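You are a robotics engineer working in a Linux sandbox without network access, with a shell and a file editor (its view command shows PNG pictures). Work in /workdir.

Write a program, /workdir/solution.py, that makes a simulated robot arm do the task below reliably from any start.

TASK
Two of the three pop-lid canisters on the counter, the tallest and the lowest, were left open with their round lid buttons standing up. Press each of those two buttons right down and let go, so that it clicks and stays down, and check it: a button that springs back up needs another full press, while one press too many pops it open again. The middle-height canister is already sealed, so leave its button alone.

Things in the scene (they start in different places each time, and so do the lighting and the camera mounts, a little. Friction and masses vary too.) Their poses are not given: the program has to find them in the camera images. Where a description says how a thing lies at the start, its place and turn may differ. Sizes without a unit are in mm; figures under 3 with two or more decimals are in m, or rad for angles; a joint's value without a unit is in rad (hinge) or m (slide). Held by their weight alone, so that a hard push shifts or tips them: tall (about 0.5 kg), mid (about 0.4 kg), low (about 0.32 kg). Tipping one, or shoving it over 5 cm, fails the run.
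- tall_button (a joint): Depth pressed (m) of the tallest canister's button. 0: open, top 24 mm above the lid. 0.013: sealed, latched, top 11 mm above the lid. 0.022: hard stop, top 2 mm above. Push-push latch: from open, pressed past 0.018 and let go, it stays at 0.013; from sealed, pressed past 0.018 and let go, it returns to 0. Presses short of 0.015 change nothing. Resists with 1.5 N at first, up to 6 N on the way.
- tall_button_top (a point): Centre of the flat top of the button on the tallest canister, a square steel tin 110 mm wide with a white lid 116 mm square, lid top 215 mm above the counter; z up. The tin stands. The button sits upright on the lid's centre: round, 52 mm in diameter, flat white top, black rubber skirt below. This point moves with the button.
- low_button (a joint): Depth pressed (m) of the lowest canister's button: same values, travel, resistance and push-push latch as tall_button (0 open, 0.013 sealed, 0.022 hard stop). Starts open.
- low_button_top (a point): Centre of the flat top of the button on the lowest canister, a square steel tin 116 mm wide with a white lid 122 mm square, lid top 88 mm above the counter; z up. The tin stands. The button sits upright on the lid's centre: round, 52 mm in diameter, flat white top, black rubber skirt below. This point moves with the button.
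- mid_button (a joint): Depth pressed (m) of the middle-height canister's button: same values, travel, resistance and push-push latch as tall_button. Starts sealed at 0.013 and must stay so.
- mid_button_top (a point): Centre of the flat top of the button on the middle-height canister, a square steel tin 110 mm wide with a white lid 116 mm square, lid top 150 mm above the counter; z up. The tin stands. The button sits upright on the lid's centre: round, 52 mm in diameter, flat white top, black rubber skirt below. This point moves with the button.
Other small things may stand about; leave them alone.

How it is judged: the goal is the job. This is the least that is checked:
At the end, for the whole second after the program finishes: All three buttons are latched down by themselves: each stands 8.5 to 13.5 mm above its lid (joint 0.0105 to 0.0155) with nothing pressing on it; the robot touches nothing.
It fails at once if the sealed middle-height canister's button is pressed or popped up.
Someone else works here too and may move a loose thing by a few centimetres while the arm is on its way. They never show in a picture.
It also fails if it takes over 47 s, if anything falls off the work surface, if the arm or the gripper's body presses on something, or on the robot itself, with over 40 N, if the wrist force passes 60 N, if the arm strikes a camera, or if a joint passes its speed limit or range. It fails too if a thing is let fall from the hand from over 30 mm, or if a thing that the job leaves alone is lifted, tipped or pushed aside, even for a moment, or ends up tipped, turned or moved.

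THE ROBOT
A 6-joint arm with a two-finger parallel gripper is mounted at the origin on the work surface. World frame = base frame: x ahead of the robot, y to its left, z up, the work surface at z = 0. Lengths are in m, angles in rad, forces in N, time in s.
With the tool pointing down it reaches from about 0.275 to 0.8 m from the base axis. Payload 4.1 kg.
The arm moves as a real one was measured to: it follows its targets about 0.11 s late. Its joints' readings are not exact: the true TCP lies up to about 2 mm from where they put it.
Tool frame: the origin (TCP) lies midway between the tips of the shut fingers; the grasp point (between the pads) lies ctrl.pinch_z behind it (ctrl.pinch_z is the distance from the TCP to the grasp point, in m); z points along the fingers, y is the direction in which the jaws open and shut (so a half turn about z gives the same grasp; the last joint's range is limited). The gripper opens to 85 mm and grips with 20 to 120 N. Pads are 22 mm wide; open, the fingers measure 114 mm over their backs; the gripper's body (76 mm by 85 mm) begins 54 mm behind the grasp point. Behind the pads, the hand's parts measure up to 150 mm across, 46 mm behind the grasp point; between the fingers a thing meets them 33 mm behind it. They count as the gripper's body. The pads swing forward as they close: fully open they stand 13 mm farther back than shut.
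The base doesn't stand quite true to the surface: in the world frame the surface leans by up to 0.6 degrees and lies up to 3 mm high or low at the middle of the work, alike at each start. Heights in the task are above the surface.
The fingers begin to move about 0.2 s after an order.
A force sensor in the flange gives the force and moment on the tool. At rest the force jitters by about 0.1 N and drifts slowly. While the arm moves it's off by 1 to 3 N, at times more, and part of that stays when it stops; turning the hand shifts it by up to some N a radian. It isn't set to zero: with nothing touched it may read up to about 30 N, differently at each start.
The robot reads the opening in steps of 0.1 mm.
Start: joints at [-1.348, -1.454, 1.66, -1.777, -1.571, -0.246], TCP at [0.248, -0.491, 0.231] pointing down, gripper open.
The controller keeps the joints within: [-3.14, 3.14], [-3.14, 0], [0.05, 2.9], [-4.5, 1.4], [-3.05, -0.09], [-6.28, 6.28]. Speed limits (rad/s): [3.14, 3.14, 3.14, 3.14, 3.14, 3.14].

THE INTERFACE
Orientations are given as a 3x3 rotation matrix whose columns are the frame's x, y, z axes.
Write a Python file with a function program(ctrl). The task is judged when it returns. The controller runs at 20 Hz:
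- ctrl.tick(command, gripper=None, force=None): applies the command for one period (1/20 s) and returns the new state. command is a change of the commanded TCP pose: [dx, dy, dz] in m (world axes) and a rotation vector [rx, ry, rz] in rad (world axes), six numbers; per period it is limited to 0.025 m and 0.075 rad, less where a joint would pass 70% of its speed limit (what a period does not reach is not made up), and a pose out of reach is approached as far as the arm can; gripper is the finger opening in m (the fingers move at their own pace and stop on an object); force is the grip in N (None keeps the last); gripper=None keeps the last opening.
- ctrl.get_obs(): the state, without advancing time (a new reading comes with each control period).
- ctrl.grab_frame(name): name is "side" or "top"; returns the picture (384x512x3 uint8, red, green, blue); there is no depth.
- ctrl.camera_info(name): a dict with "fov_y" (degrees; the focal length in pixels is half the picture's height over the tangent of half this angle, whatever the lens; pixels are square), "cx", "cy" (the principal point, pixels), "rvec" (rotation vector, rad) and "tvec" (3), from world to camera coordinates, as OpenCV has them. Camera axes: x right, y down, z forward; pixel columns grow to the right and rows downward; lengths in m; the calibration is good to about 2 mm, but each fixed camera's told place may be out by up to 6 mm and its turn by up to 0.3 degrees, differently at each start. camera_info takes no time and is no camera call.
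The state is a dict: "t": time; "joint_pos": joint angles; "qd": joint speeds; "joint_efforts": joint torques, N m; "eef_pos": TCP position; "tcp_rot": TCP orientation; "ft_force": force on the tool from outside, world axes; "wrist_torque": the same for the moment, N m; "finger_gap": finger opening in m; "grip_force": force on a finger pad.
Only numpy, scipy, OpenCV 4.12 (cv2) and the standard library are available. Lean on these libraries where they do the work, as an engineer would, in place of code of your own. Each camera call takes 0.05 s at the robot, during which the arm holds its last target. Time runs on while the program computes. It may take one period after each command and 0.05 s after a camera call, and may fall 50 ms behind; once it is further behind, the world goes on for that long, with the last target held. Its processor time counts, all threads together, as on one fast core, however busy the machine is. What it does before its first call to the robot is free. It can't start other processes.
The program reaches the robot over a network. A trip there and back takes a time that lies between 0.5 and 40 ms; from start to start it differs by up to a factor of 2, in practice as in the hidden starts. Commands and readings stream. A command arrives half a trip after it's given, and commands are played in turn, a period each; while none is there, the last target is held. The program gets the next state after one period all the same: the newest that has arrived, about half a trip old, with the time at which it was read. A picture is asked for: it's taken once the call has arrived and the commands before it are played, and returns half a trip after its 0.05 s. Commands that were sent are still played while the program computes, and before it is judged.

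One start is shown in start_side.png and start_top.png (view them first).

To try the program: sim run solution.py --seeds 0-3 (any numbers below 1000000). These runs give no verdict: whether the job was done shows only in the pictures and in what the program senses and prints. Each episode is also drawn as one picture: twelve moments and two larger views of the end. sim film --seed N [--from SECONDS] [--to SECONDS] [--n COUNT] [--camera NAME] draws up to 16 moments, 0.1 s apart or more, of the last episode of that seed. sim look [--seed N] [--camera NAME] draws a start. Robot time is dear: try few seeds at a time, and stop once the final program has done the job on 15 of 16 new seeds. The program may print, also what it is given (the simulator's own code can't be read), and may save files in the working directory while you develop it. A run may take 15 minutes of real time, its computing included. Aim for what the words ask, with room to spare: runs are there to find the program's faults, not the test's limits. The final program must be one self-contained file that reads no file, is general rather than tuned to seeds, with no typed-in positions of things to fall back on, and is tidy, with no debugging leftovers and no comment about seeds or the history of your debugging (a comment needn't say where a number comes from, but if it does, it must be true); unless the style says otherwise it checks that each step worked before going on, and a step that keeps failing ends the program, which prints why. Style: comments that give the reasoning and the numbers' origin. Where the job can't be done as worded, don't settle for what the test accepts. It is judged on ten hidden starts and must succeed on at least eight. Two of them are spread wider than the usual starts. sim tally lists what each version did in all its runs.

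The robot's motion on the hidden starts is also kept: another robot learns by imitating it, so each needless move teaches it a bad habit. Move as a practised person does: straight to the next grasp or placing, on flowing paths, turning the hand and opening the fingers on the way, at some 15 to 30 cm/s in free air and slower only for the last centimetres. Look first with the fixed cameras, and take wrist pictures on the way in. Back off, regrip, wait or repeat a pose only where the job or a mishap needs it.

View /workdir/start_side.png

View /workdir/start_top.png

```bash
cd /workdir; ls -la; sim --help; sim run --help; sim look --help; nproc
```

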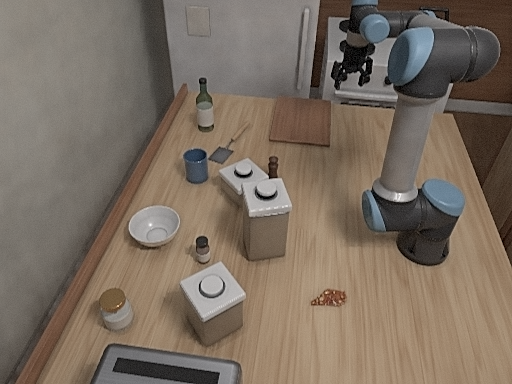

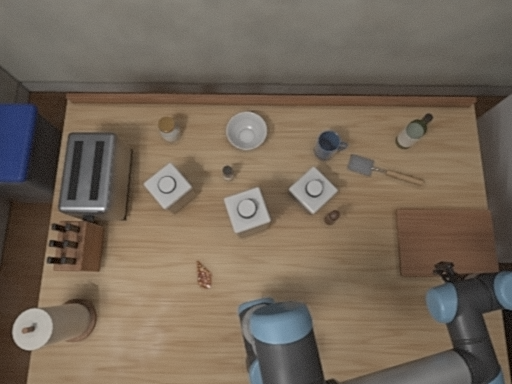

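```text
total 560
drwxr-xr-x  3 agent agent   4096 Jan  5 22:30 .
drwxr-xr-x 23 root  root    4096 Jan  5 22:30 ..
drwxr-xr-x  2 agent agent   4096 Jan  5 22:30 pics
-rw-r--r--  1 agent agent 289776 Jan  1  1970 start_side.png
-rw-r--r--  1 agent agent 269633 Jan  1  1970 start_top.png
usage: sim [-h] {run,look,film,tally} ...

positional arguments:
  {run,look,film,tally}

options:
  -h, --help            show this help message and exit
usage: sim run [-h] [--seeds SEEDS] [--film] program

positional arguments:
  program

options:
  -h, --help     show this help message and exit
  --seeds SEEDS
  --film
usage: sim look [-h] [--seed SEED] [--camera CAMERA]

options:
  -h, --help       show this help message and exit
  --seed SEED
  --camera CAMERA
4
```

```bash
cd /workdir; mkdir -p data; cat > grab.py <<'E'
import numpy as np, pickle, time
def program(ctrl):
    d={'obs':ctrl.get_obs(),'pinch':ctrl.pinch_z}
    for n in('top','side'):
        d[n]=[ctrl.grab_frame(n) for _ in range(2)]; d[n+'_info']=ctrl.camera_info(n)
    print(d['top_info'],d['side_info'],d['obs'],d['pinch'])
    pickle.dump(d,open('data/s%d.pkl'%time.time_ns(),'wb'))
E
sim run grab.py --seeds 0-7 | cut -c1-1500; ls data pics; sim look --seed 11
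```

```text
seed 0: ran (1.63 s)
  peaks (forces smoothed over 0.04 s; joint_speed as a share of its limit): {'wrist_N': 0.02, 'joint_speed': 0.0}
  printed:
    {'fov_y': 54.69292666271243, 'cx': 255.99025127566853, 'cy': 192.43049599448298, 'rvec': array([ 2.07861771, -2.12916901,  0.24164832]), 'tvec': array([0.05783015, 0.556016  , 1.22180815])} {'fov_y': 48.60468448737551, 'cx': 255.41780150285535, 'cy': 187.0143450777619, 'rvec': array([ 0.22936319, -2.82046183,  1.25482236]), 'tvec': array([0.52381049, 0.17722223, 1.25752449])} {'t': 0.0, 'joint_pos': array([-1.348104, -1.4535  ,  1.66002 , -1.777296, -1.5708  , -0.24612 ]), 'qd': array([ 0.00029206, -0.00044703, -0.00049124, -0.00049351, -0.00085856,
            0.00023596]), 'joint_efforts': array([ 1.32691054e-01, -2.79733084e+01, -2.26721734e+01, -2.51972280e+00,
            3.59880676e-03,  3.97526821e-03]), 'eef_pos': array([ 0.2484951 , -0.49063518,  0.23129605]), 'tcp_rot': array([[ 4.51827074e-01, -8.92105540e-01, -8.07180030e-06],
           [-8.92105540e-01, -4.51827074e-01,  1.90136021e-05],
           [-2.06091977e-05, -1.38996246e-06, -1.00000000e+00]]), 'ft_force': array([  4.34319021,   8.24095811, -13.79680087]), 'wrist_torque': array([ 0.25569018, -0.01785322,  0.0705402 ]), 'grip_force': 0.0, 'finger_gap': 0.08537600000000001} 0.0187
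seed 1: ran (1.63 s)
  peaks (forces smoothed over 0.04 s; joint_speed as a share of its limit): {'wrist_N': 0.02, 'joint_speed': 0.0}
  printed:
    {'fov_y': 54.69292666271243, 'cx': 255.99025127566853, 'cy': 192.43049599448298, 'rvec': array([ 2.05641298, -2.13934502,  0.24323336]), 'tvec': array([0.07998243, 0.5498327 , 1.24329571])} {'fov_y': 48.60468448737551, 'cx': 255.41780150285535, 'cy': 187.0143450777619, 'rvec': array([ 0.16308211, -2.8156537 ,  1.23828151]), 'tvec': array([0.52876765, 0.14678871, 1.28132321])} {'t': 0.0, 'joint_pos': array([-1.348104, -1.4535  ,  1.659996, -1.777308, -1.5708  , -0.246096]), 'qd': array([-3.99544751e-04,  4.05105000e-05, -3.43727668e-04, -1.18894877e-04,
            1.06597312e-03,  1.10861119e-03]), 'joint_efforts': array([ 1.34817908e-01, -2.79861695e+01, -2.26673192e+01, -2.51826627e+00,
            1.44367818e-02,  9.18547904e-03]), 'eef_pos': array([ 0.2484977 , -0.49064666,  0.23130886]), 'tcp_rot': array([[ 4.51805664e-01, -8.92116384e-01, -1.20974806e-07],
           [-8.92116384e-01, -4.51805664e-01, -1.60974271e-05],
           [ 1.43061213e-05,  7.38083234e-06, -1.00000000e+00]]), 'ft_force': array([ 1.19774943, -7.93238832, -3.55974339]), 'wrist_torque': array([ 0.02440107,  0.00877581, -0.00103948]), 'grip_force': 0.0, 'finger_gap': 0.08537600000000001} 0.0187
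seed 2: ran (1.6 s)
  peaks (forces smoothed over 0.04 s; joint_speed as a share of its limit): {'wrist_N': 0.02, 'joint_speed': 0.0}
  printed:
    {'fov_y': 54.69292666271243, 'cx': 255.99025127566853, 'cy': 192.43049599448298, 'rvec': array([ 2.00247583, -2.20878156,  0.26035599]), 'tvec': array([0.09662725, 0.5530144 , 1.25129334])} {'fov_y': 48.60468448737551, 'cx': 255.41780150285535, 'cy': 187.0143450777619, 'rvec': array([ 0.22593609, -2.81537413,  1.2371377 ]), 'tvec': array([0.53753617, 0.17870331, 1.29205428])} {'t': 0.0, 'joint_pos': array([-1.34808 , -1.4535  ,  1.660008, -1.777296, -1.570812, -0.246084]), 'qd': array([-0.00052426, -0.00058392,  0.00114631,  0.00028358,  0.00058137,
           -0.00049944]), 'joint_efforts': array([ 1.32726288e-01, -2.79948149e+01, -2.26725567e+01, -2.51991832e+00,
            4.48874990e-03, -7.01273506e-03]), 'eef_pos': array([ 0.24850461, -0.49063409,  0.23130186]), 'tcp_rot': array([[ 4.51816369e-01, -8.92110962e-01, -1.71253134e-05],
           [-8.92110962e-01, -4.51816369e-01,  4.65923956e-06],
           [-1.18940556e-05,  1.31725591e-05, -1.00000000e+00]]), 'ft_force': array([ -0.32568263,  -2.96021323, -11.86027854]), 'wrist_torque': array([ 0.08925827, -0.17122261,  0.04126654]), 'grip_force': 0.0, 'finger_gap': 0.08537600000000001} 0.0187
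seed 3: ran (1.6 s)
  peaks (forces smoothed over 0.04 s; joint_speed as a share of its limit): {'wrist_N': 0.02, 'joint_speed': 0.0}
  printed:
    {'fov_y': 54.69292666271243, 'cx': 255.99025127566853, 'cy': 192.43049599448298, 'rvec': array([ 2.21299294, -2.01928975,  0.21237659]), 'tvec': array([0.02336548, 0.54031982, 1.26106196])} {'fov_y': 48.60468448737551, 'cx': 255.41780150285535, 'cy': 187.0143450777619, 'rvec': array([ 0.21404537, -2.79649822,  1.29314369]), 'tvec': array([0.51012662, 0.19219245, 1.2719408 ])} {'t': 0.0, 'joint_pos': array([-1.348092, -1.4535  ,  1.659996, -1.777296, -1.570788, -0.246096]), 'qd': array([-0.00068897,  0.00036391,  0.00061976,  0.00048266, -0.00022221,
           -0.00026457]), 'joint_efforts': array([ 1.24517496e-01, -2.80093399e+01, -2.26747663e+01, -2.50891495e+00,
            9.11693948e-03, -1.35434651e-03]), 'eef_pos': array([ 0.24850606, -0.49063976,  0.23130766]), 'tcp_rot': array([[ 4.51816369e-01, -8.92110962e-01,  8.93244736e-06],
           [-8.92110962e-01, -4.51816369e-01, -1.74336833e-06],
           [ 5.59110393e-06, -7.18105186e-06, -1.00000000e+00]]), 'ft_force': array([3.91289713, 0.04228724, 0.47874226]), 'wrist_torque': array([-0.00859464, -0.05021931,  0.03534952]), 'grip_force': 0.0, 'finger_gap': 0.08537600000000001} 0.0187
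seed 4: ran (1.63 s)
  peaks (forces smoothed over 0.04 s; joint_speed as a share of its limit): {'wrist_N': 0.02, 'joint_speed': 0.0}
  printed:
    {'fov_y': 54.69292666271243, 'cx': 255.99025127566853, 'cy': 192.43049599448298, 'rvec': array([ 2.18101101, -2.00520137,  0.24197581]), 'tvec': array([0.02244424, 0.56227049, 1.24124734])} {'fov_y': 48.60468448737551, 'cx': 255.41780150285535, 'cy': 187.0143450777619, 'rvec': array([ 0.14678768, -2.85001868,  1.23655547]), 'tvec': array([0.50010192, 0.16376585, 1.28727436])} {'t': 0.0, 'joint_pos': array([-1.348092, -1.4535  ,  1.660008, -1.777296, -1.5708  , -0.246096]), 'qd': array([-0.00031736,  0.00010104,  0.00022584, -0.00052369, -0.00048624,
            0.00047386]), 'joint_efforts': array([ 1.31015845e-01, -2.80024247e+01, -2.26748102e+01, -2.51602892e+00,
           -4.28247713e-03, -5.31489514e-03]), 'eef_pos': array([ 0.24850192, -0.49063634,  0.23130186]), 'tcp_rot': array([[ 4.51816369e-01, -8.92110962e-01, -5.42161286e-06],
           [-8.92110962e-01, -4.51816369e-01,  7.30986067e-06],
           [-8.97078027e-06,  1.53396555e-06, -1.00000000e+00]]), 'ft_force': array([-9.80411942, -0.87277712, -2.93526042]), 'wrist_torque': array([-0.04137733,  0.26646234,  0.06985621]), 'grip_force': 0.0, 'finger_gap': 0.08537600000000001} 0.0187
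seed 5: ran (1.62 s)
  peaks (forces smoothed over 0.04 s; joint_speed as a share of its limit): {'wrist_N': 0.02, 'joint_speed': 0.0}
  printed:
    {'fov_y': 54.69292666271243, 'cx': 255.99025127566853, 'cy': 192.43049599448298, 'rvec': array([ 2.00081135, -2.21282553,  0.24629031]), 'tvec': array([0.10006581, 0.54052002, 1.23793524])} {'fov_y': 48.60468448737551, 'cx': 255.41780150285535, 'cy': 187.0143450777619, 'rvec': array([ 0.17249806, -2.79844065,  1.25372418]), 'tvec': array([0.52366983, 0.16960671, 1.27637887])} {'t': 0.0, 'joint_pos': array([-1.348092, -1.4535  ,  1.660008, -1.77732 , -1.570788, -0.246108]), 'qd': array([ 6.37067496e-05,  9.19715901e-04,  2.27261781e-05, -9.69914799e-04,
            2.83601020e-04,  2.20235172e-04]), 'joint_efforts': array([ 1.31985977e-01, -2.80204003e+01, -2.26846338e+01, -2.51150843e+00,
           -6.91483684e-03,  4.61828275e-03]), 'eef_pos': array([ 0.24850657, -0.49064202,  0.23130426]), 'tcp_rot': array([[ 4.51827074e-01, -8.92105540e-01,  1.15828630e-05],
           [-8.92105540e-01, -4.51827075e-01, -1.34470129e-05],
           [ 1.72296058e-05, -4.25741171e-06, -1.00000000e+00]]), 'ft_force': array([ 1.84143324, -9.67687145, -1.90816691]), 'wrist_torque': array([-0.67024812, -0.07909178, -0.25289193]), 'grip_force': 0.0, 'finger_gap': 0.08537600000000001} 0.0187
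seed 6: ran (1.59 s)
  peaks (forces smoothed over 0.04 s; joint_speed as a share of its limit): {'wrist_N': 0.02, 'joint_speed': 0.0}
  printed:
    {'fov_y': 54.69292666271243, 'cx': 255.99025127566853, 'cy': 192.43049599448298, 'rvec': array([ 2.13764621, -2.08954807,  0.22673222]), 'tvec': array([0.03197403, 0.56088057, 1.23978996])} {'fov_y': 48.60468448737551, 'cx': 255.41780150285535, 'cy': 187.0143450777619, 'rvec': array([ 0.20168517, -2.82308909,  1.27487021]), 'tvec': array([0.50617466, 0.19318882, 1.27427415])} {'t': 0.0, 'joint_pos': array([-1.348104, -1.453512,  1.660008, -1.777308, -1.570812, -0.246084]), 'qd': array([-0.00074872,  0.00072648,  0.00058399, -0.00060266, -0.00034504,
            0.00054848]), 'joint_efforts': array([ 1.27966050e-01, -2.80034598e+01, -2.26732056e+01, -2.50683779e+00,
            1.38751638e-02,  4.43779674e-03]), 'eef_pos': array([ 0.24849338, -0.49064245,  0.23130946]), 'tcp_rot': array([[ 4.51794958e-01, -8.92121805e-01, -1.18246512e-05],
           [-8.92121805e-01, -4.51794958e-01, -1.87477023e-05],
           [ 1.13829162e-05,  1.90191466e-05, -1.00000000e+00]]), 'ft_force': array([-4.25773058, 11.00050609,  1.21573866]), 'wrist_torque': array([ 0.33401681,  0.16275636, -0.35078656]), 'grip_force': 0.0, 'finger_gap': 0.08537600000000001} 0.0187
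seed 7: ran (1.62 s)
  peaks (forces smoothed over 0.04 s; joint_speed as a share of its limit): {'wrist_N': 0.02, 'joint_speed': 0.0}
  printed:
    {'fov_y': 54.69292666271243, 'cx': 255.99025127566853, 'cy': 192.43049599448298, 'rvec': array([ 2.19875142, -1.98329244,  0.2491489 ]), 'tvec': array([0.01479911, 0.56036111, 1.22190149])} {'fov_y': 48.60468448737551, 'cx': 255.41780150285535, 'cy': 187.0143450777619, 'rvec': array([ 0.16611672, -2.8266311 ,  1.20219218]), 'tvec': array([0.51691789, 0.12985297, 1.27323967])} {'t': 0.0, 'joint_pos': array([-1.348104, -1.4535  ,  1.659996, -1.77732 , -1.5708  , -0.246108]), 'qd': array([-6.06870520e-04, -9.80118144e-05,  5.63156558e-04,  1.27985454e-05,
            8.04654969e-04, -3.42149556e-04]), 'joint_efforts': array([ 1.30761175e-01, -2.79924020e+01, -2.26811551e+01, -2.49748434e+00,
           -3.02636732e-03, -1.35874322e-02]), 'eef_pos': array([ 0.24849842, -0.49064986,  0.23131006]), 'tcp_rot': array([[ 4.51816369e-01, -8.92110962e-01,  2.52930036e-06],
           [-8.92110962e-01, -4.51816369e-01, -2.78011035e-05],
           [ 2.59444485e-05,  1.03045771e-05, -1.00000000e+00]]), 'ft_force': array([ 2.31859097, -7.71947217,  0.84210196]), 'wrist_torque': array([-0.17530215, -0.06579514, -0.08898585]), 'grip_force': 0.0, 'finger_gap': 0.08537600000000001} 0.0187
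8 run
data:
s1799188316183089039.pkl
s1799188316196665519.pkl
s1799188316202168383.pkl
s1799188316218487964.pkl
s1799188320453710783.pkl
s1799188320476942360.pkl
s1799188320558963979.pkl
s1799188320608289414.pkl

pics:
picture: /workdir/pics/look_1.png
```

```bash
cd /workdir; cat > mont.py <<'E'
import pickle,glob,cv2,numpy as np
D=[pickle.load(open(f,'rb')) for f in sorted(glob.glob('data/s*.pkl'))]
for n in('top','side'):
    ims=[d[n][0][:,:,::-1] for d in D]+[np.zeros((384,512,3),np.uint8)]
    cv2.imwrite(f'm_{n}.png',np.vstack([np.hstack(ims[i:i+3]) for i in(0,3,6)]))
    for d in D[:3]:
        i=d[n+'_info'];R=cv2.Rodrigues(i['rvec'])[0];print(n,-R.T@i['tvec'])
d=D[0]
cv2.imwrite('z.png',np.vstack([cv2.resize(d['top'][0][130:260,120:380,::-1],None,fx=5,fy=5,interpolation=cv2.INTER_CUBIC),cv2.resize(d['side'][0][130:340,100:360,::-1],None,fx=5,fy=5,interpolation=cv2.INTER_CUBIC)]))
E
python3 mont.py
```

View /workdir/m_top.png

View /workdir/m_side.png

View /workdir/z.png

```text
top [0.27779312 0.06352555 1.3422236 ]
top [0.26371474 0.07952866 1.34351275]
top [0.27078056 0.05270524 1.31499556]
side [0.3893787  0.91140938 0.96577309]
side [0.40617531 0.90542067 1.00275585]
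side [0.40983079 0.88755278 0.96511231]
```

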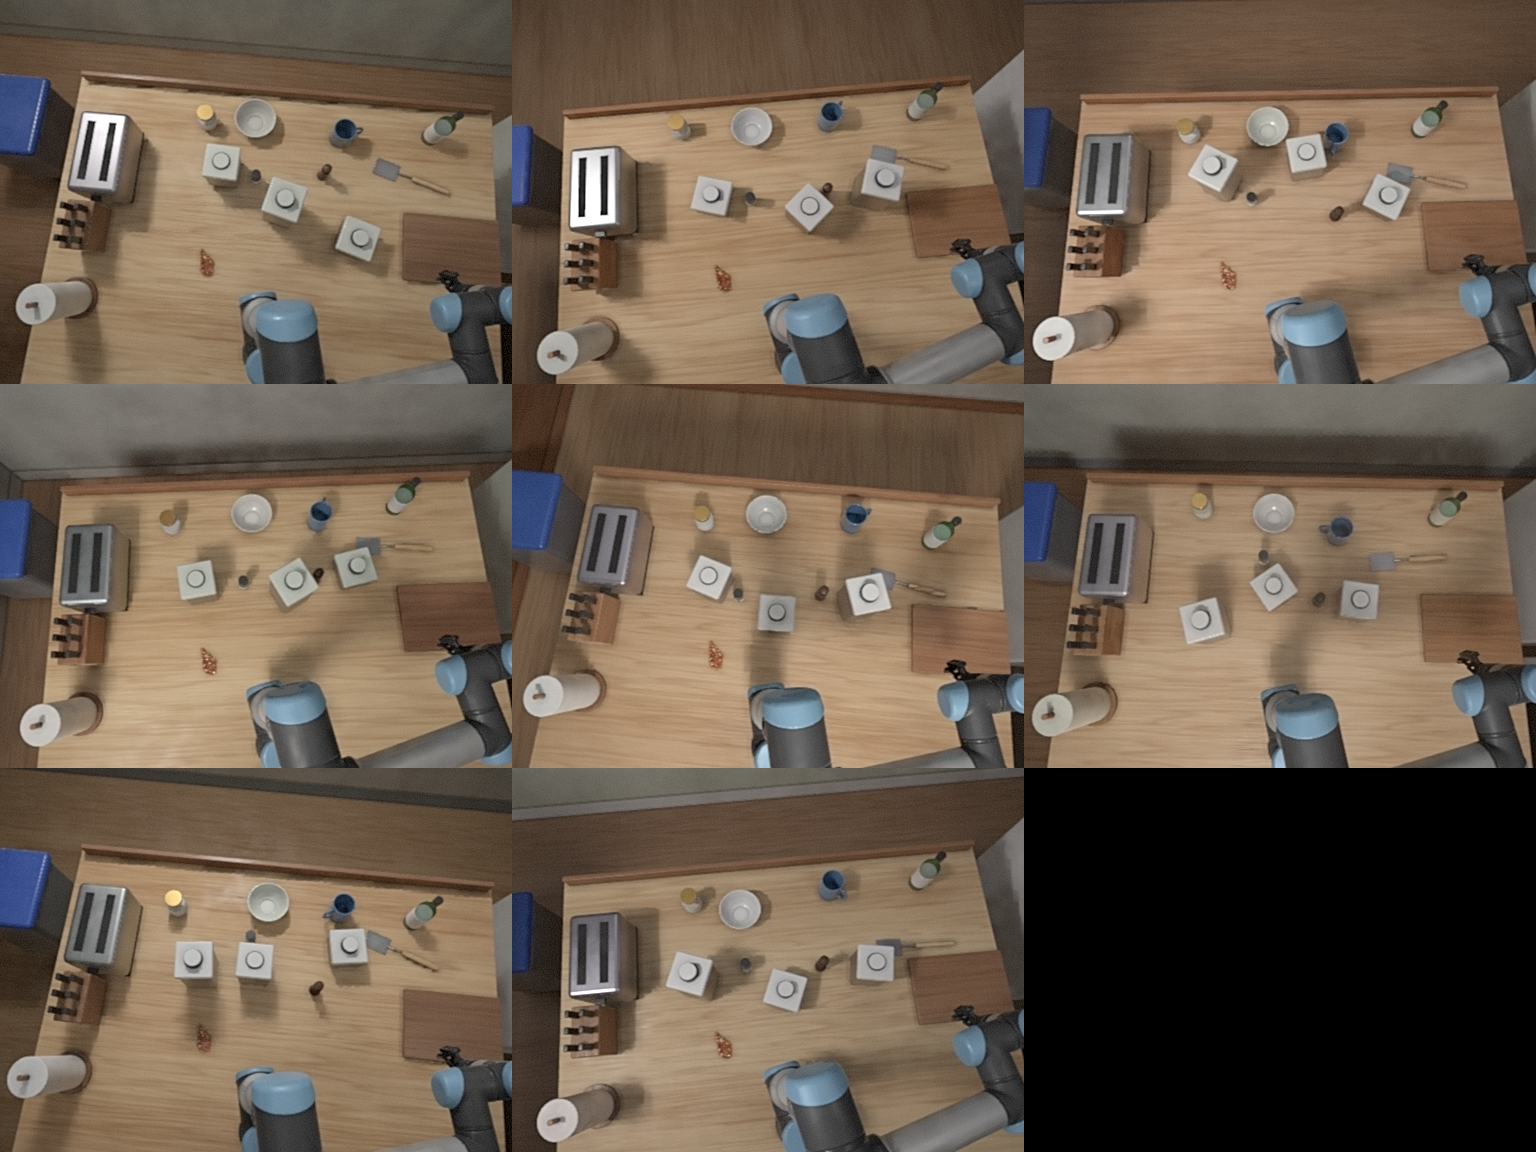

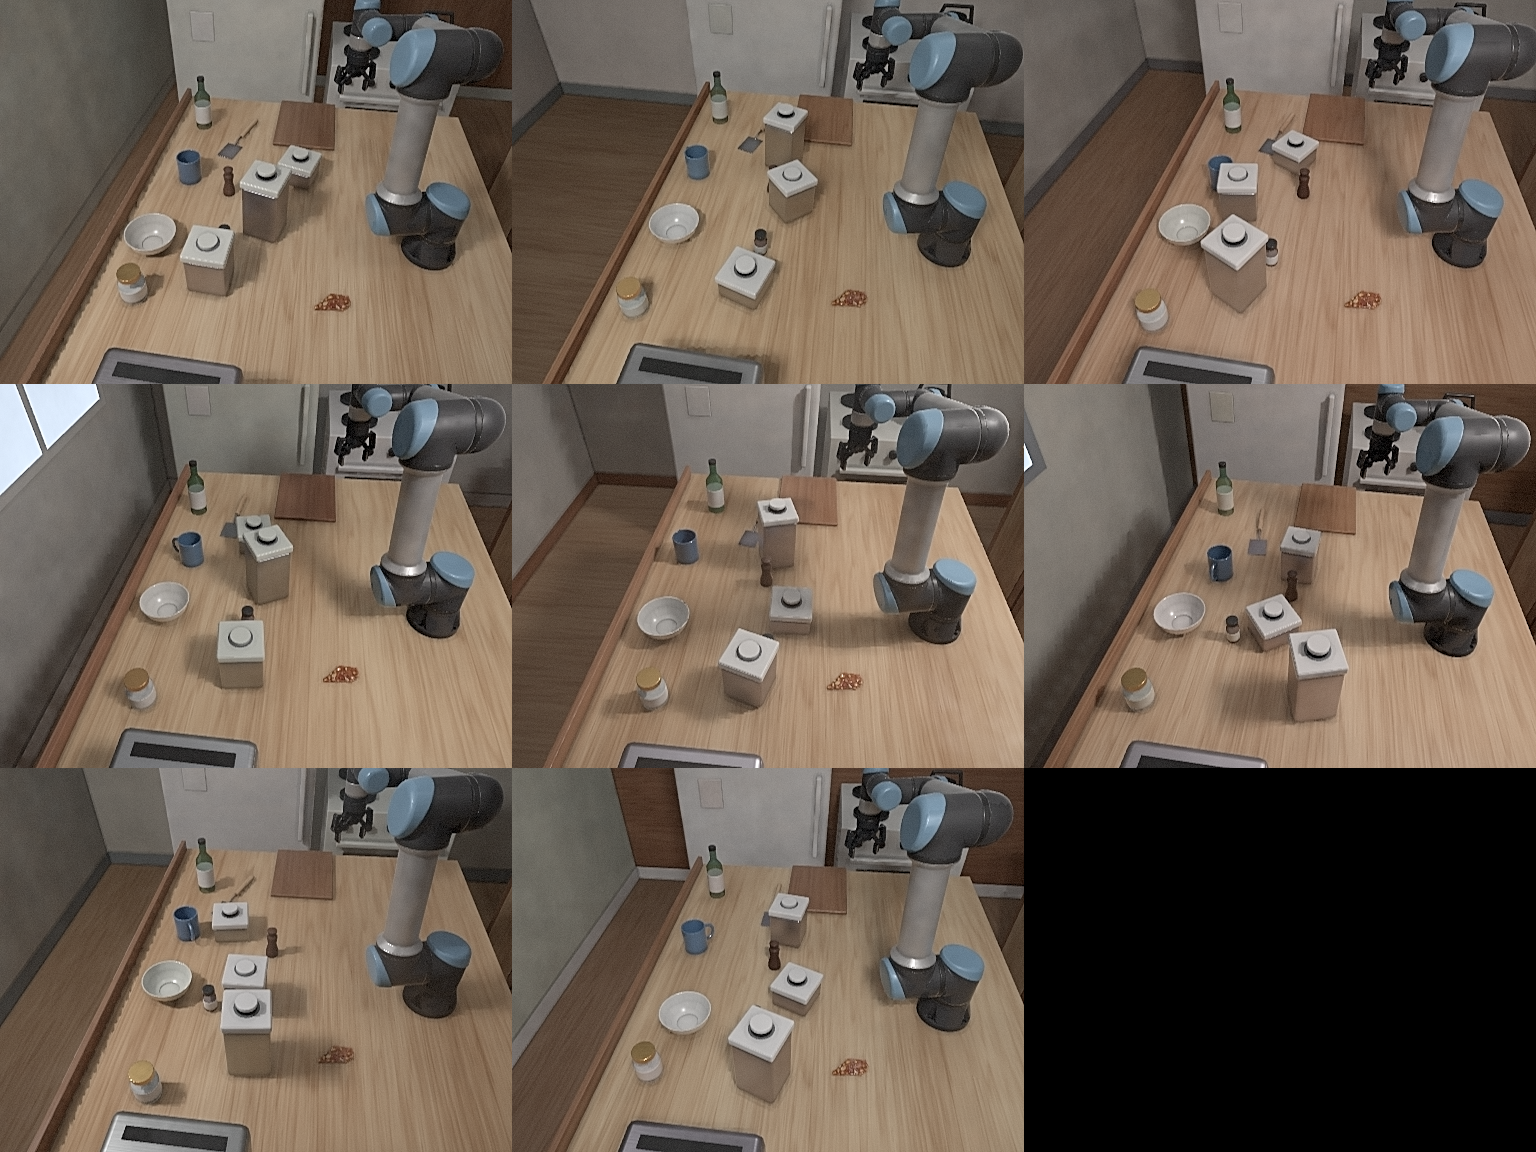

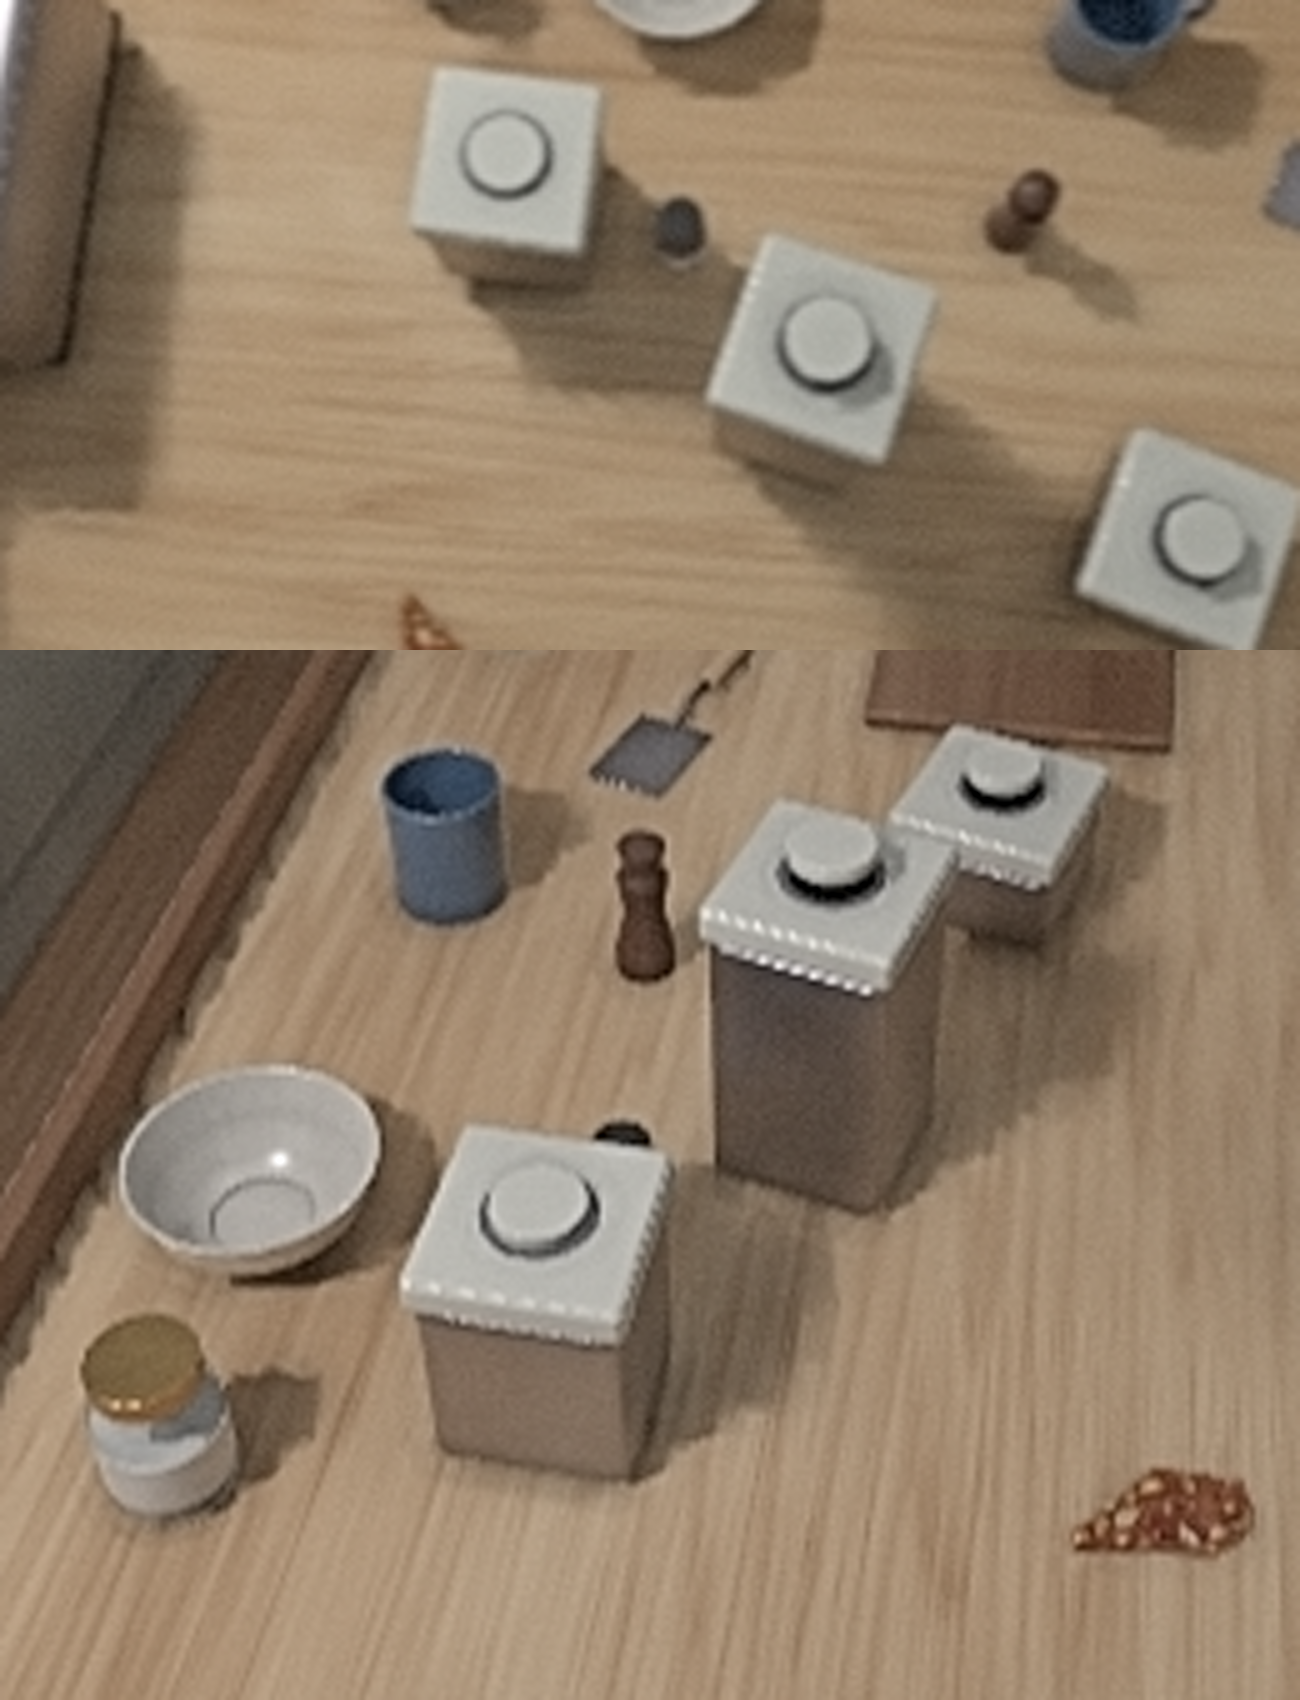

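```bash
cd /workdir; cat > fit.py <<'E'
import pickle,glob,cv2,numpy as np
from scipy.optimize import minimize
D=[pickle.load(open(f,'rb')) for f in sorted(glob.glob('data/s*.pkl'))]
class Cam:
    def __init__(s,i):
        s.f=192/np.tan(np.radians(i['fov_y'])/2);s.c=np.array([i['cx'],i['cy']]);s.R=cv2.Rodrigues(i['rvec'])[0];s.t=i['tvec'];s.p=-s.R.T@s.t
    def pr(s,P):
        q=P@s.R.T+s.t;return s.f*q[...,:2]/q[...,2:]+s.c
    def bp(s,uv,z):
        d=s.R.T@np.r_[(uv-s.c)/s.f,1];return s.p+d*(z-s.p[2])/d[2]
a=np.linspace(0,2*np.pi,40,endpoint=False);C=np.c_[np.cos(a),np.sin(a),0*a]
def rend(cam,p,h,g,o,S=8,N=48):
    rc,hc,rs,tc,vc,vs,vside,bl=g
    im=np.ones((N*S,N*S),np.float32)
    def cyl(im,r,z0,z1,v):
        P=np.vstack([p+C*r+[0,0,z0],p+C*r+[0,0,z1]]);u=((cam.pr(P)-o+.5)*S-.5)*16
        cv2.fillConvexPoly(im,cv2.convexHull(np.round(u).astype(np.int32)),float(v),8,4)
    cyl(im,rc/1e3,0,hc/1e3,vc)
    if h-tc/1e3>hc/1e3: cyl(im,rs/1e3,hc/1e3,h-tc/1e3,vs)
    cyl(im,.026,max(h-tc/1e3,hc/1e3),h,vside);cyl(im,.026,h,h,1)
    m=np.zeros_like(im);cyl(m,.042,0,0,1);cyl(m,.026,0,h,1)
    return cv2.GaussianBlur(cv2.resize(im,(N,N),interpolation=cv2.INTER_AREA),(0,0),max(abs(bl),.1)),cv2.resize(m,(N,N),interpolation=cv2.INTER_AREA)>.5
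obs={'top':[(0,(221,160),.15,.011),(0,(285,198),.215,.024),(0,(360,237),.088,.024),(2,(189,164),.215,.024),(2,(283,151),.15,.011),(2,(365,194),.088,.024)],
'side':[(0,(207,240),.15,.011),(0,(266,168),.215,.024),(0,(300,152),.088,.024),(2,(210,231),.215,.024),(2,(214,173),.15,.011),(2,(271,140),.088,.024)]}
rows=[]
for n in obs:
    g=np.array([29,1,25,10,.3,.1,.8,.7]);items=[]
    for k,uv,z,h in obs[n]:
        cam=Cam(D[k][n+'_info']);p=cam.bp(np.array(uv),z+h)-[0,0,h];o=np.array(uv)-24
        im=cv2.cvtColor(D[k][n][0],cv2.COLOR_RGB2GRAY)[o[1]:o[1]+48,o[0]:o[0]+48].astype(np.float32)
        items.append([cam,p,h,o,im])
    def sc(it,g,d=(0,0)):
        t,m=rend(it[0],it[1]+np.r_[d,0]/1e3,it[2],g,it[3]);return np.corrcoef(t[m],it[4][m])[0,1]
    for r in range(4):
        for it in items:
            x=minimize(lambda d:-sc(it,g,d),[0,0],method='Nelder-Mead',options=dict(initial_simplex=[[0,0],[2,0],[0,2]],maxfev=50)).x;it[1]=it[1]+np.r_[x,0]/1e3
        g=minimize(lambda g:-sum(sc(it,g) for it in items)+(g[5]-.1)**2*10,g,method='Nelder-Mead',options=dict(initial_simplex=np.vstack([g,g+np.diag([1,1,1,1,.1,.05,.1,.1])]),maxfev=300)).x
    print(n,g.round(2),[round(sc(it,g),3) for it in items])
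    rows+= [np.hstack([it[4] for it in items]),np.hstack([rend(it[0],it[1],it[2],g,it[3])[0]*180 for it in items])]
cv2.imwrite('z.png',cv2.resize(np.vstack(rows).clip(0,255).astype(np.uint8),None,fx=5,fy=5,interpolation=cv2.INTER_NEAREST))
E
python3 fit.py
```

View /workdir/z.png

```text
top [30.38  6.41 27.21  5.78  0.25  0.1   0.99  0.61] [np.float64(0.946), np.float64(0.824), np.float64(0.802), np.float64(0.841), np.float64(0.963), np.float64(0.897)]
side [30.23  3.34 26.45 10.66  0.54  0.1   0.9   0.45] [np.float64(0.904), np.float64(0.949), np.float64(0.959), np.float64(0.963), np.float64(0.941), np.float64(0.976)]
```

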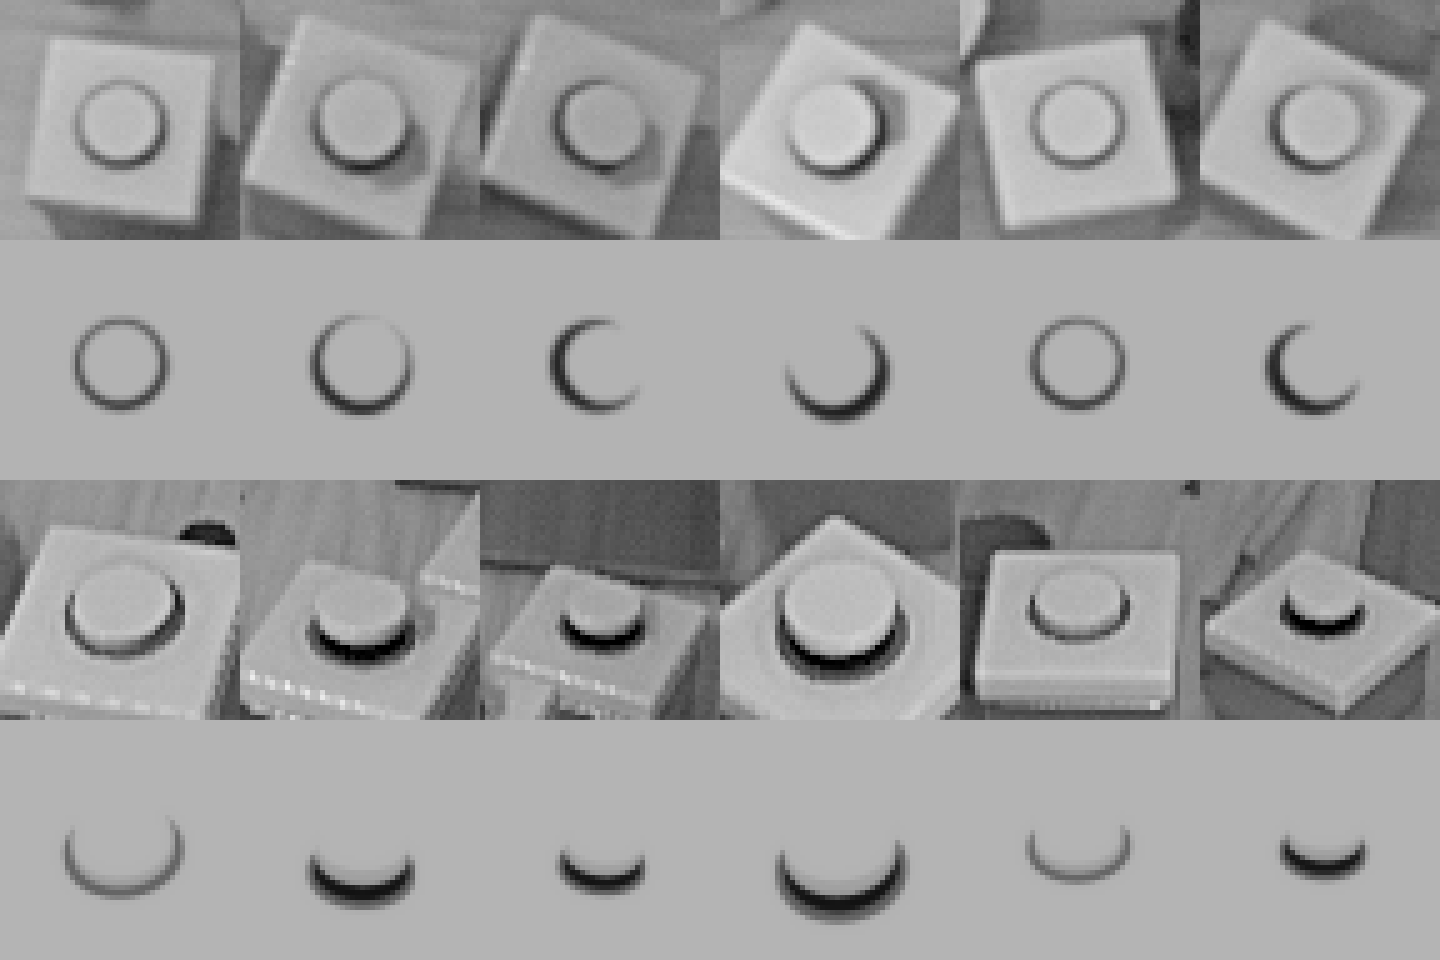

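```bash
cd /workdir; cat > vis.py <<'E'
import itertools
from dataclasses import dataclass

import cv2
import numpy as np
from scipy.spatial.transform import Rotation

cv2.setNumThreads(1)
LID_Z = {"tall": 0.215, "mid": 0.150, "low": 0.088}
RISE_OPEN, RISE_SEALED, RISE_STOP = 0.024, 0.011, 0.002
START_RISE = {"tall": RISE_OPEN, "mid": RISE_SEALED, "low": RISE_OPEN}
BUTTON_R = 0.026
COLLAR_R, COLLAR_H, CAP_H = 0.0305, 0.002, 0.010
COLLAR_GREY, SKIRT_GREY, CAP_SIDE_GREY = 0.45, 0.1, 0.8
PATCH_R = 0.045
_a = np.linspace(0, 2*np.pi, 32, endpoint=False)
CIRCLE = np.c_[np.cos(_a), np.sin(_a), 0*_a]

@dataclass
class Tin:
    name: str
    xy: np.ndarray
    rise: float
    @property
    def lid_z(self): return LID_Z[self.name]

class Camera:
    def __init__(self, info):
        self.focal = 192/np.tan(np.radians(info["fov_y"])/2)
        self.centre = np.array([info["cx"], info["cy"]])
        self.rot = cv2.Rodrigues(np.asarray(info["rvec"], float))[0]
        self.place = -self.rot.T @ np.ravel(info["tvec"])
    def project(self, p):
        q = (p - self.place) @ self.rot.T
        return self.focal*q[..., :2]/q[..., 2:] + self.centre
    def on_plane(self, px, z):
        ray = self.rot.T @ np.r_[(px - self.centre)/self.focal, 1]
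        return (self.place + ray*(z - self.place[2])/ray[2])[:2]

def cylinder(xy, r, z0, z1):
    return np.vstack([CIRCLE*r + [*xy, z0], CIRCLE*r + [*xy, z1]])

def draw_button(cam, xy, z, rise):
    S = 4
    ext = cam.project(cylinder(xy, PATCH_R, z, z + RISE_OPEN))
    corner = np.floor(ext.min(0)).astype(int)
    w, h = np.ceil(ext.max(0)).astype(int) - corner + 1
    def paint(bg, parts):
        im = np.full((h*S, w*S), bg, np.float32)
        for r, a, b, v in parts:
            px = (cam.project(cylinder(xy, r, z+a, z+b)) - corner + .5)*S - .5
            cv2.fillConvexPoly(im, cv2.convexHull(np.round(px*16).astype(np.int32)), v, cv2.LINE_8, 4)
        return cv2.resize(im, (w, h), interpolation=cv2.INTER_AREA)
    t = paint(1., [(COLLAR_R, 0, COLLAR_H, COLLAR_GREY), (BUTTON_R, COLLAR_H, max(rise-CAP_H,COLLAR_H), SKIRT_GREY),
                   (BUTTON_R, max(rise-CAP_H,COLLAR_H), rise, CAP_SIDE_GREY), (BUTTON_R, rise, rise, 1.)])
    m = paint(0., [(PATCH_R, 0, 0, 1.)]) > .5
    return cv2.GaussianBlur(t, (0, 0), .5), m.astype(np.float32), corner

class Picture:
    def __init__(self, cam, rgb):
        self.cam = cam
        self.grey = cv2.cvtColor(rgb, cv2.COLOR_RGB2GRAY).astype(np.float32)/255
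        hsv = cv2.cvtColor(cv2.blur(rgb,(3,3)), cv2.COLOR_RGB2HSV)
        self.plain = (hsv[..., 1] < 56).astype(np.float32)
    def scores(self, xy, z, rise, reach):
        t, m, corner = draw_button(self.cam, xy, z, rise)
        lo = np.maximum(corner - reach, 0); hi = np.maximum(corner + t.shape[::-1] + reach,0)
        win = np.s_[lo[1]:hi[1], lo[0]:hi[0]]
        g = self.grey[win]
        w = m/m.sum()
        t = t/(t*w).sum() - 1
        corr = lambda a, k: cv2.matchTemplate(a, k, cv2.TM_CCORR)
        mean = corr(g, w) + 1e-3
        s = 2*corr(g, t*w)/mean/(np.maximum(corr(g*g, w)/(mean-1e-3+1e-6)**2 - 1,0) + (t*t*w).sum())
        s *= corr(self.plain[win], w)
        return s, self.cam.project(np.r_[xy, z]) - corner + lo
    def find(self, xy, z, rise, reach):
        s, o = self.scores(xy, z, rise, reach)
        _, best, _, at = cv2.minMaxLoc(s)
        return best, self.cam.on_plane(o + at, z)

def candidates(top):
    z = LID_Z["mid"]
    s, o = top.scores(top.cam.on_plane(top.cam.centre, z), z, RISE_SEALED, 512)
    v, u = np.nonzero((s == cv2.dilate(s, np.ones((25, 25), np.uint8))) & (s > .1))
    k = np.argsort(-s[v, u])[:6]
    return [(o + (u[i], v[i]), s[v[i], u[i]]) for i in k]

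def survey(top, side, verbose=False):
    table = []
    for px, s0 in candidates(top):
        row = {}
        for n, z in LID_Z.items():
            a, xy = top.find(top.cam.on_plane(px, z), z, START_RISE[n], 4)
            b, xy2 = side.find(xy, z, START_RISE[n], 7)
            row[n] = (a, b, xy, xy2)
        table.append(row)
        if verbose: print('  ', px.round(), '%.2f'%s0, ' | '.join('%s %.2f %.2f %s'%(n, r[0], r[1], ((r[3]-r[2])*1e3).round()) for n, r in row.items()))
    best = max(itertools.permutations(table, 3), key=lambda rows: sum(r[n][0]+r[n][1] for r, n in zip(rows, LID_Z)))
    return {n: r[n] for r, n in zip(best, LID_Z)}
E
cat > t1.py <<'E'
from vis import *
import pickle,glob,time
for f in sorted(glob.glob('data/s*.pkl')):
    d=pickle.load(open(f,'rb'));t=time.time()
    try: r=survey(*[Picture(Camera(d[n+'_info']),d[n][0]) for n in('top','side')],True)
    except cv2.error as e: print('err');continue
    print(round(time.time()-t,3),{n:v[2].round(3) for n,v in r.items()})
E
python3 t1.py
```

```text
   [221. 160.] 0.85 tall 0.87 0.10 [-16.  -6.] | mid 0.92 0.82 [-3. -0.] | low 0.88 0.27 [16. 13.]
   [360. 237.] 0.68 tall 0.73 0.01 [19. 44.] | mid 0.76 0.02 [-19. -15.] | low 0.74 0.91 [-3. -6.]
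   [285. 198.] 0.55 tall 0.76 0.91 [-3. -0.] | mid 0.55 0.22 [2. 9.] | low 0.65 0.26 [ -2. -32.]
   [301.  40.] 0.22 tall 0.23 0.06 [ -1. -26.] | mid 0.31 0.07 [-16.  -8.] | low 0.24 0.03 [-8. 29.]
   [491.  56.] 0.21 tall 0.14 0.13 [ -7. -72.] | mid 0.25 0.16 [-11. -62.] | low 0.15 0.04 [-11. -63.]
   [346.  44.] 0.19 tall 0.19 0.04 [-26.  37.] | mid 0.27 0.12 [-1. 42.] | low 0.21 0.06 [19. -9.]
0.052 {'tall': array([ 0.493, -0.019]), 'mid': array([0.614, 0.198]), 'low': array([ 0.407, -0.288])}
   [297. 205.] 0.82 tall 0.75 0.03 [ 23. -15.] | mid 0.87 0.89 [-1.  5.] | low 0.74 0.23 [-24.  15.]
   [199. 193.] 0.59 tall 0.84 0.03 [-19.   7.] | mid 0.66 -0.01 [ 17. -21.] | low 0.81 0.91 [1. 7.]
   [373. 178.] 0.53 tall 0.84 0.93 [-1.  6.] | mid 0.67 0.27 [ 5. 13.] | low 0.82 0.27 [ -1. -46.]
   [403. 111.] 0.25 tall 0.24 0.10 [19. 32.] | mid 0.27 0.09 [ 23. -50.] | low 0.28 0.05 [-7. 14.]
err
   [282. 151.] 0.89 tall 0.71 0.09 [20.  3.] | mid 0.93 0.89 [-10.   3.] | low 0.71 0.29 [-24.  23.]
   [364. 194.] 0.76 tall 0.77 0.00 [ 18. -15.] | mid 0.81 0.02 [-23. -10.] | low 0.87 0.95 [-8.  5.]
   [188. 165.] 0.54 tall 0.80 0.94 [-8.  2.] | mid 0.56 0.09 [-11.   4.] | low 0.71 0.06 [ -9. -24.]
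err
   [195. 194.] 0.88 tall 0.73 0.10 [ 20. -20.] | mid 0.89 0.85 [ 6. -9.] | low 0.75 0.26 [8. 1.]
   [358. 180.] 0.72 tall 0.83 0.01 [ 5. 41.] | mid 0.77 0.42 [ 8. 41.] | low 0.85 0.90 [  6. -17.]
   [294. 196.] 0.64 tall 0.74 0.91 [ 7. -9.] | mid 0.65 0.21 [-21.  -2.] | low 0.74 0.08 [ -9. -34.]
   [251. 135.] 0.31 tall 0.38 0.25 [ -6. -22.] | mid 0.38 0.06 [-10.  27.] | low 0.39 0.16 [-2. 20.]
   [468.  61.] 0.29 tall 0.26 0.02 [-31.  24.] | mid 0.35 0.17 [17. 47.] | low 0.25 0.29 [9. 1.]
   [395. 121.] 0.27 tall 0.29 0.01 [-16. -51.] | mid 0.31 0.01 [-24.  25.] | low 0.36 0.05 [-10.  47.]
0.047 {'tall': array([ 0.5  , -0.058]), 'mid': array([0.533, 0.256]), 'low': array([ 0.569, -0.29 ])}
   [196. 191.] 0.92 tall 0.67 0.05 [-14. -23.] | mid 0.92 0.83 [-2. -3.] | low 0.68 0.20 [-11.   8.]
   [265. 227.] 0.78 tall 0.76 0.00 [-19. -10.] | mid 0.77 0.06 [-21.  25.] | low 0.86 0.91 [ 0. -4.]
   [357. 208.] 0.46 tall 0.76 0.92 [ 0. -5.] | mid 0.63 0.27 [-10.  -1.] | low 0.75 0.22 [  7. -39.]
err
   [336. 215.] 0.84 tall 0.76 0.06 [10. -4.] | mid 0.88 0.80 [ 0. -0.] | low 0.78 0.30 [23.  4.]
   [249. 201.] 0.78 tall 0.67 0.01 [-14.  25.] | mid 0.78 -0.01 [-16. -30.] | low 0.72 0.90 [ 0. -0.]
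   [177. 235.] 0.38 tall 0.77 0.89 [2. 3.] | mid 0.62 0.15 [16.  5.] | low 0.64 0.06 [-13. -22.]
   [250. 136.] 0.27 tall 0.35 0.05 [-13. -23.] | mid 0.33 0.04 [-5. 27.] | low 0.37 0.12 [-5. 27.]
   [317. 143.] 0.24 tall 0.32 0.00 [ 16. -13.] | mid 0.26 0.05 [18. 19.] | low 0.33 0.13 [ 1. -5.]
   [413. 133.] 0.20 tall 0.21 0.06 [ -4. -15.] | mid 0.25 0.03 [ -2. -45.] | low 0.25 0.05 [28. -3.]
0.047 {'tall': array([0.39 , 0.278]), 'mid': array([ 0.471, -0.213]), 'low': array([0.522, 0.068])}
   [254. 191.] 0.88 tall 0.86 -0.02 [  1. -27.] | mid 0.88 0.85 [-0.  0.] | low 0.87 0.39 [20.  2.]
   [350. 176.] 0.67 tall 0.85 0.00 [ 7. 38.] | mid 0.70 0.07 [25. -9.] | low 0.88 0.91 [-1.  5.]
   [192. 190.] 0.51 tall 0.84 0.90 [2. 3.] | mid 0.58 0.16 [14.  5.] | low 0.75 0.06 [  8. -20.]
err
   [364. 193.] 0.87 tall 0.68 0.08 [-13.   5.] | mid 0.92 0.91 [3. 0.] | low 0.69 0.32 [-6. 23.]
   [273. 220.] 0.80 tall 0.69 0.00 [20. -2.] | mid 0.78 0.02 [-19. -24.] | low 0.74 0.95 [3. 0.]
   [177. 203.] 0.44 tall 0.83 0.96 [-3.  3.] | mid 0.59 0.13 [-9. 10.] | low 0.73 0.11 [-14. -22.]
err
```

```bash
cd /workdir; sed -i 's/^        w = m\/m.sum()/        if g.shape[0]<t.shape[0] or g.shape[1]<t.shape[1]: return np.zeros((1,1),np.float32), self.cam.project(np.r_[xy, z])\n&/' vis.py
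cat vis.py > exp.py; cat >> exp.py <<'E'
import pickle,time
def program(ctrl):
    cams={n:Camera(ctrl.camera_info(n)) for n in('top','side')}
    log=[];frames=[]
    def snap(tag):
        f={n:ctrl.grab_frame(n) for n in cams};frames.append((tag,ctrl.get_obs(),f));return f
    f=snap('start');r=survey(*[Picture(cams[n],f[n]) for n in cams])
    cmd=ctrl.get_obs()['eef_pos'].copy()
    def go(p,dyaw=0,tag=''):
        o=ctrl.tick(np.r_[p-cmd,0,0,dyaw],gripper=0,force=40);cmd[:]=p;log.append((tag,cmd.copy(),o));return o
    yaw=-.47
    for n in sorted(['tall','low'],key=lambda n:r[n][2][1]):
        z=LID_Z[n];xy=(2*r[n][2]+r[n][3])/3
        a=cmd.copy();b=np.r_[xy,z+.024+.04];P=[a,np.r_[a[:2],.36],np.r_[xy,.36],b];N=60
        for i in range(1,N+1):
            u=i/N;u=u*u*(3-2*u)
            go((1-u)**3*P[0]+3*u*(1-u)**2*P[1]+3*u*u*(1-u)*P[2]+u**3*P[3],yaw/N,'move')
            if i%6==0:f=snap(n+' way')
        yaw=0
        s,q=Picture(cams['side'],f['side']).find(xy,z,.024,24)
        print(n,xy,s,q-r[n][3])
        if s>.5: xy=xy+q-r[n][3]
        a=cmd.copy();b=np.r_[xy,z+.034]
        for i in range(1,15): u=i/14;go(a+(b-a)*u*u*(3-2*u),0,'near')
        f0=np.mean([go(cmd-[0,0,.001],0,'down')['ft_force'][2] for _ in range(4)])
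        while cmd[2]>z-.008:
            if go(cmd-[0,0,.001 if cmd[2]>z+.008 else .0005],0,'down')['ft_force'][2]-f0>11:break
        for _ in range(4):go(cmd.copy(),0,'hold')
        while cmd[2]<z+.034:go(cmd+[0,0,.0015],0,'up')
        snap(n+' up1')
        while cmd[2]<z+.064:go(cmd+[0,0,.003],0,'up')
        snap(n+' up2')
    pickle.dump(dict(log=log,frames=frames,r=r,info={n:ctrl.camera_info(n) for n in cams}),open('data/e%d.pkl'%time.time_ns(),'wb'))
E
sim run exp.py --seeds 0-3; python3 -c "import matplotlib; print('mpl')"
```

```text
seed 0: ran (20.58 s, 0.05 s of it while the program computed)
  peaks (forces smoothed over 0.04 s; joint_speed as a share of its limit): {'wrist_N': 21.53, 'joint_speed': 0.24}
  printed:
    low [ 0.52985788 -0.31570914] 0.9345307946205139 [0.00090081 0.00214856]
    tall [0.6072666  0.25402575] 0.9181756377220154 [-0.00023347  0.00099354]
seed 1: ran (20.35 s, 0.05 s of it while the program computed)
  peaks (forces smoothed over 0.04 s; joint_speed as a share of its limit): {'wrist_N': 20.75, 'joint_speed': 0.21}
  printed:
    low [ 0.57054371 -0.2958347 ] 0.8781930208206177 [1.18380808e-03 8.75026500e-05]
    tall [ 0.50179237 -0.06113532] 0.8974825143814087 [-0.00063445 -0.00322611]
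seed 2: ran (20.15 s, 0.05 s of it while the program computed)
  peaks (forces smoothed over 0.04 s; joint_speed as a share of its limit): {'wrist_N': 21.77, 'joint_speed': 0.23}
  printed:
    tall [ 0.53409281 -0.32017966] 0.907360315322876 [-0.00025756  0.00203083]
    low [0.56627924 0.23890624] 0.8971477150917053 [-0.00152246 -0.00134286]
seed 3: ran (19.99 s, 0.12 s of it while the program computed)
  peaks (forces smoothed over 0.04 s; joint_speed as a share of its limit): {'wrist_N': 24.27, 'joint_speed': 0.16}
  printed:
    low [ 0.40590269 -0.28981162] 0.8975082039833069 [-0.00141468  0.00371161]
    tall [ 0.49208796 -0.01958752] 0.8940277695655823 [0.0018576 0.0003008]
seed 0 drawn, picture: /workdir/pics/film_12_0.png
seed 1 drawn, picture: /workdir/pics/film_12_1.png
seed 2 drawn, picture: /workdir/pics/film_12_2.png
seed 3 drawn, picture: /workdir/pics/film_12_3.png
4 run
Traceback (most recent call last):
  File "<string>", line 1, in <module>
    import matplotlib; print('mpl')
    ^^^^^^^^^^^^^^^^^
ModuleNotFoundError: No module named 'matplotlib'
```

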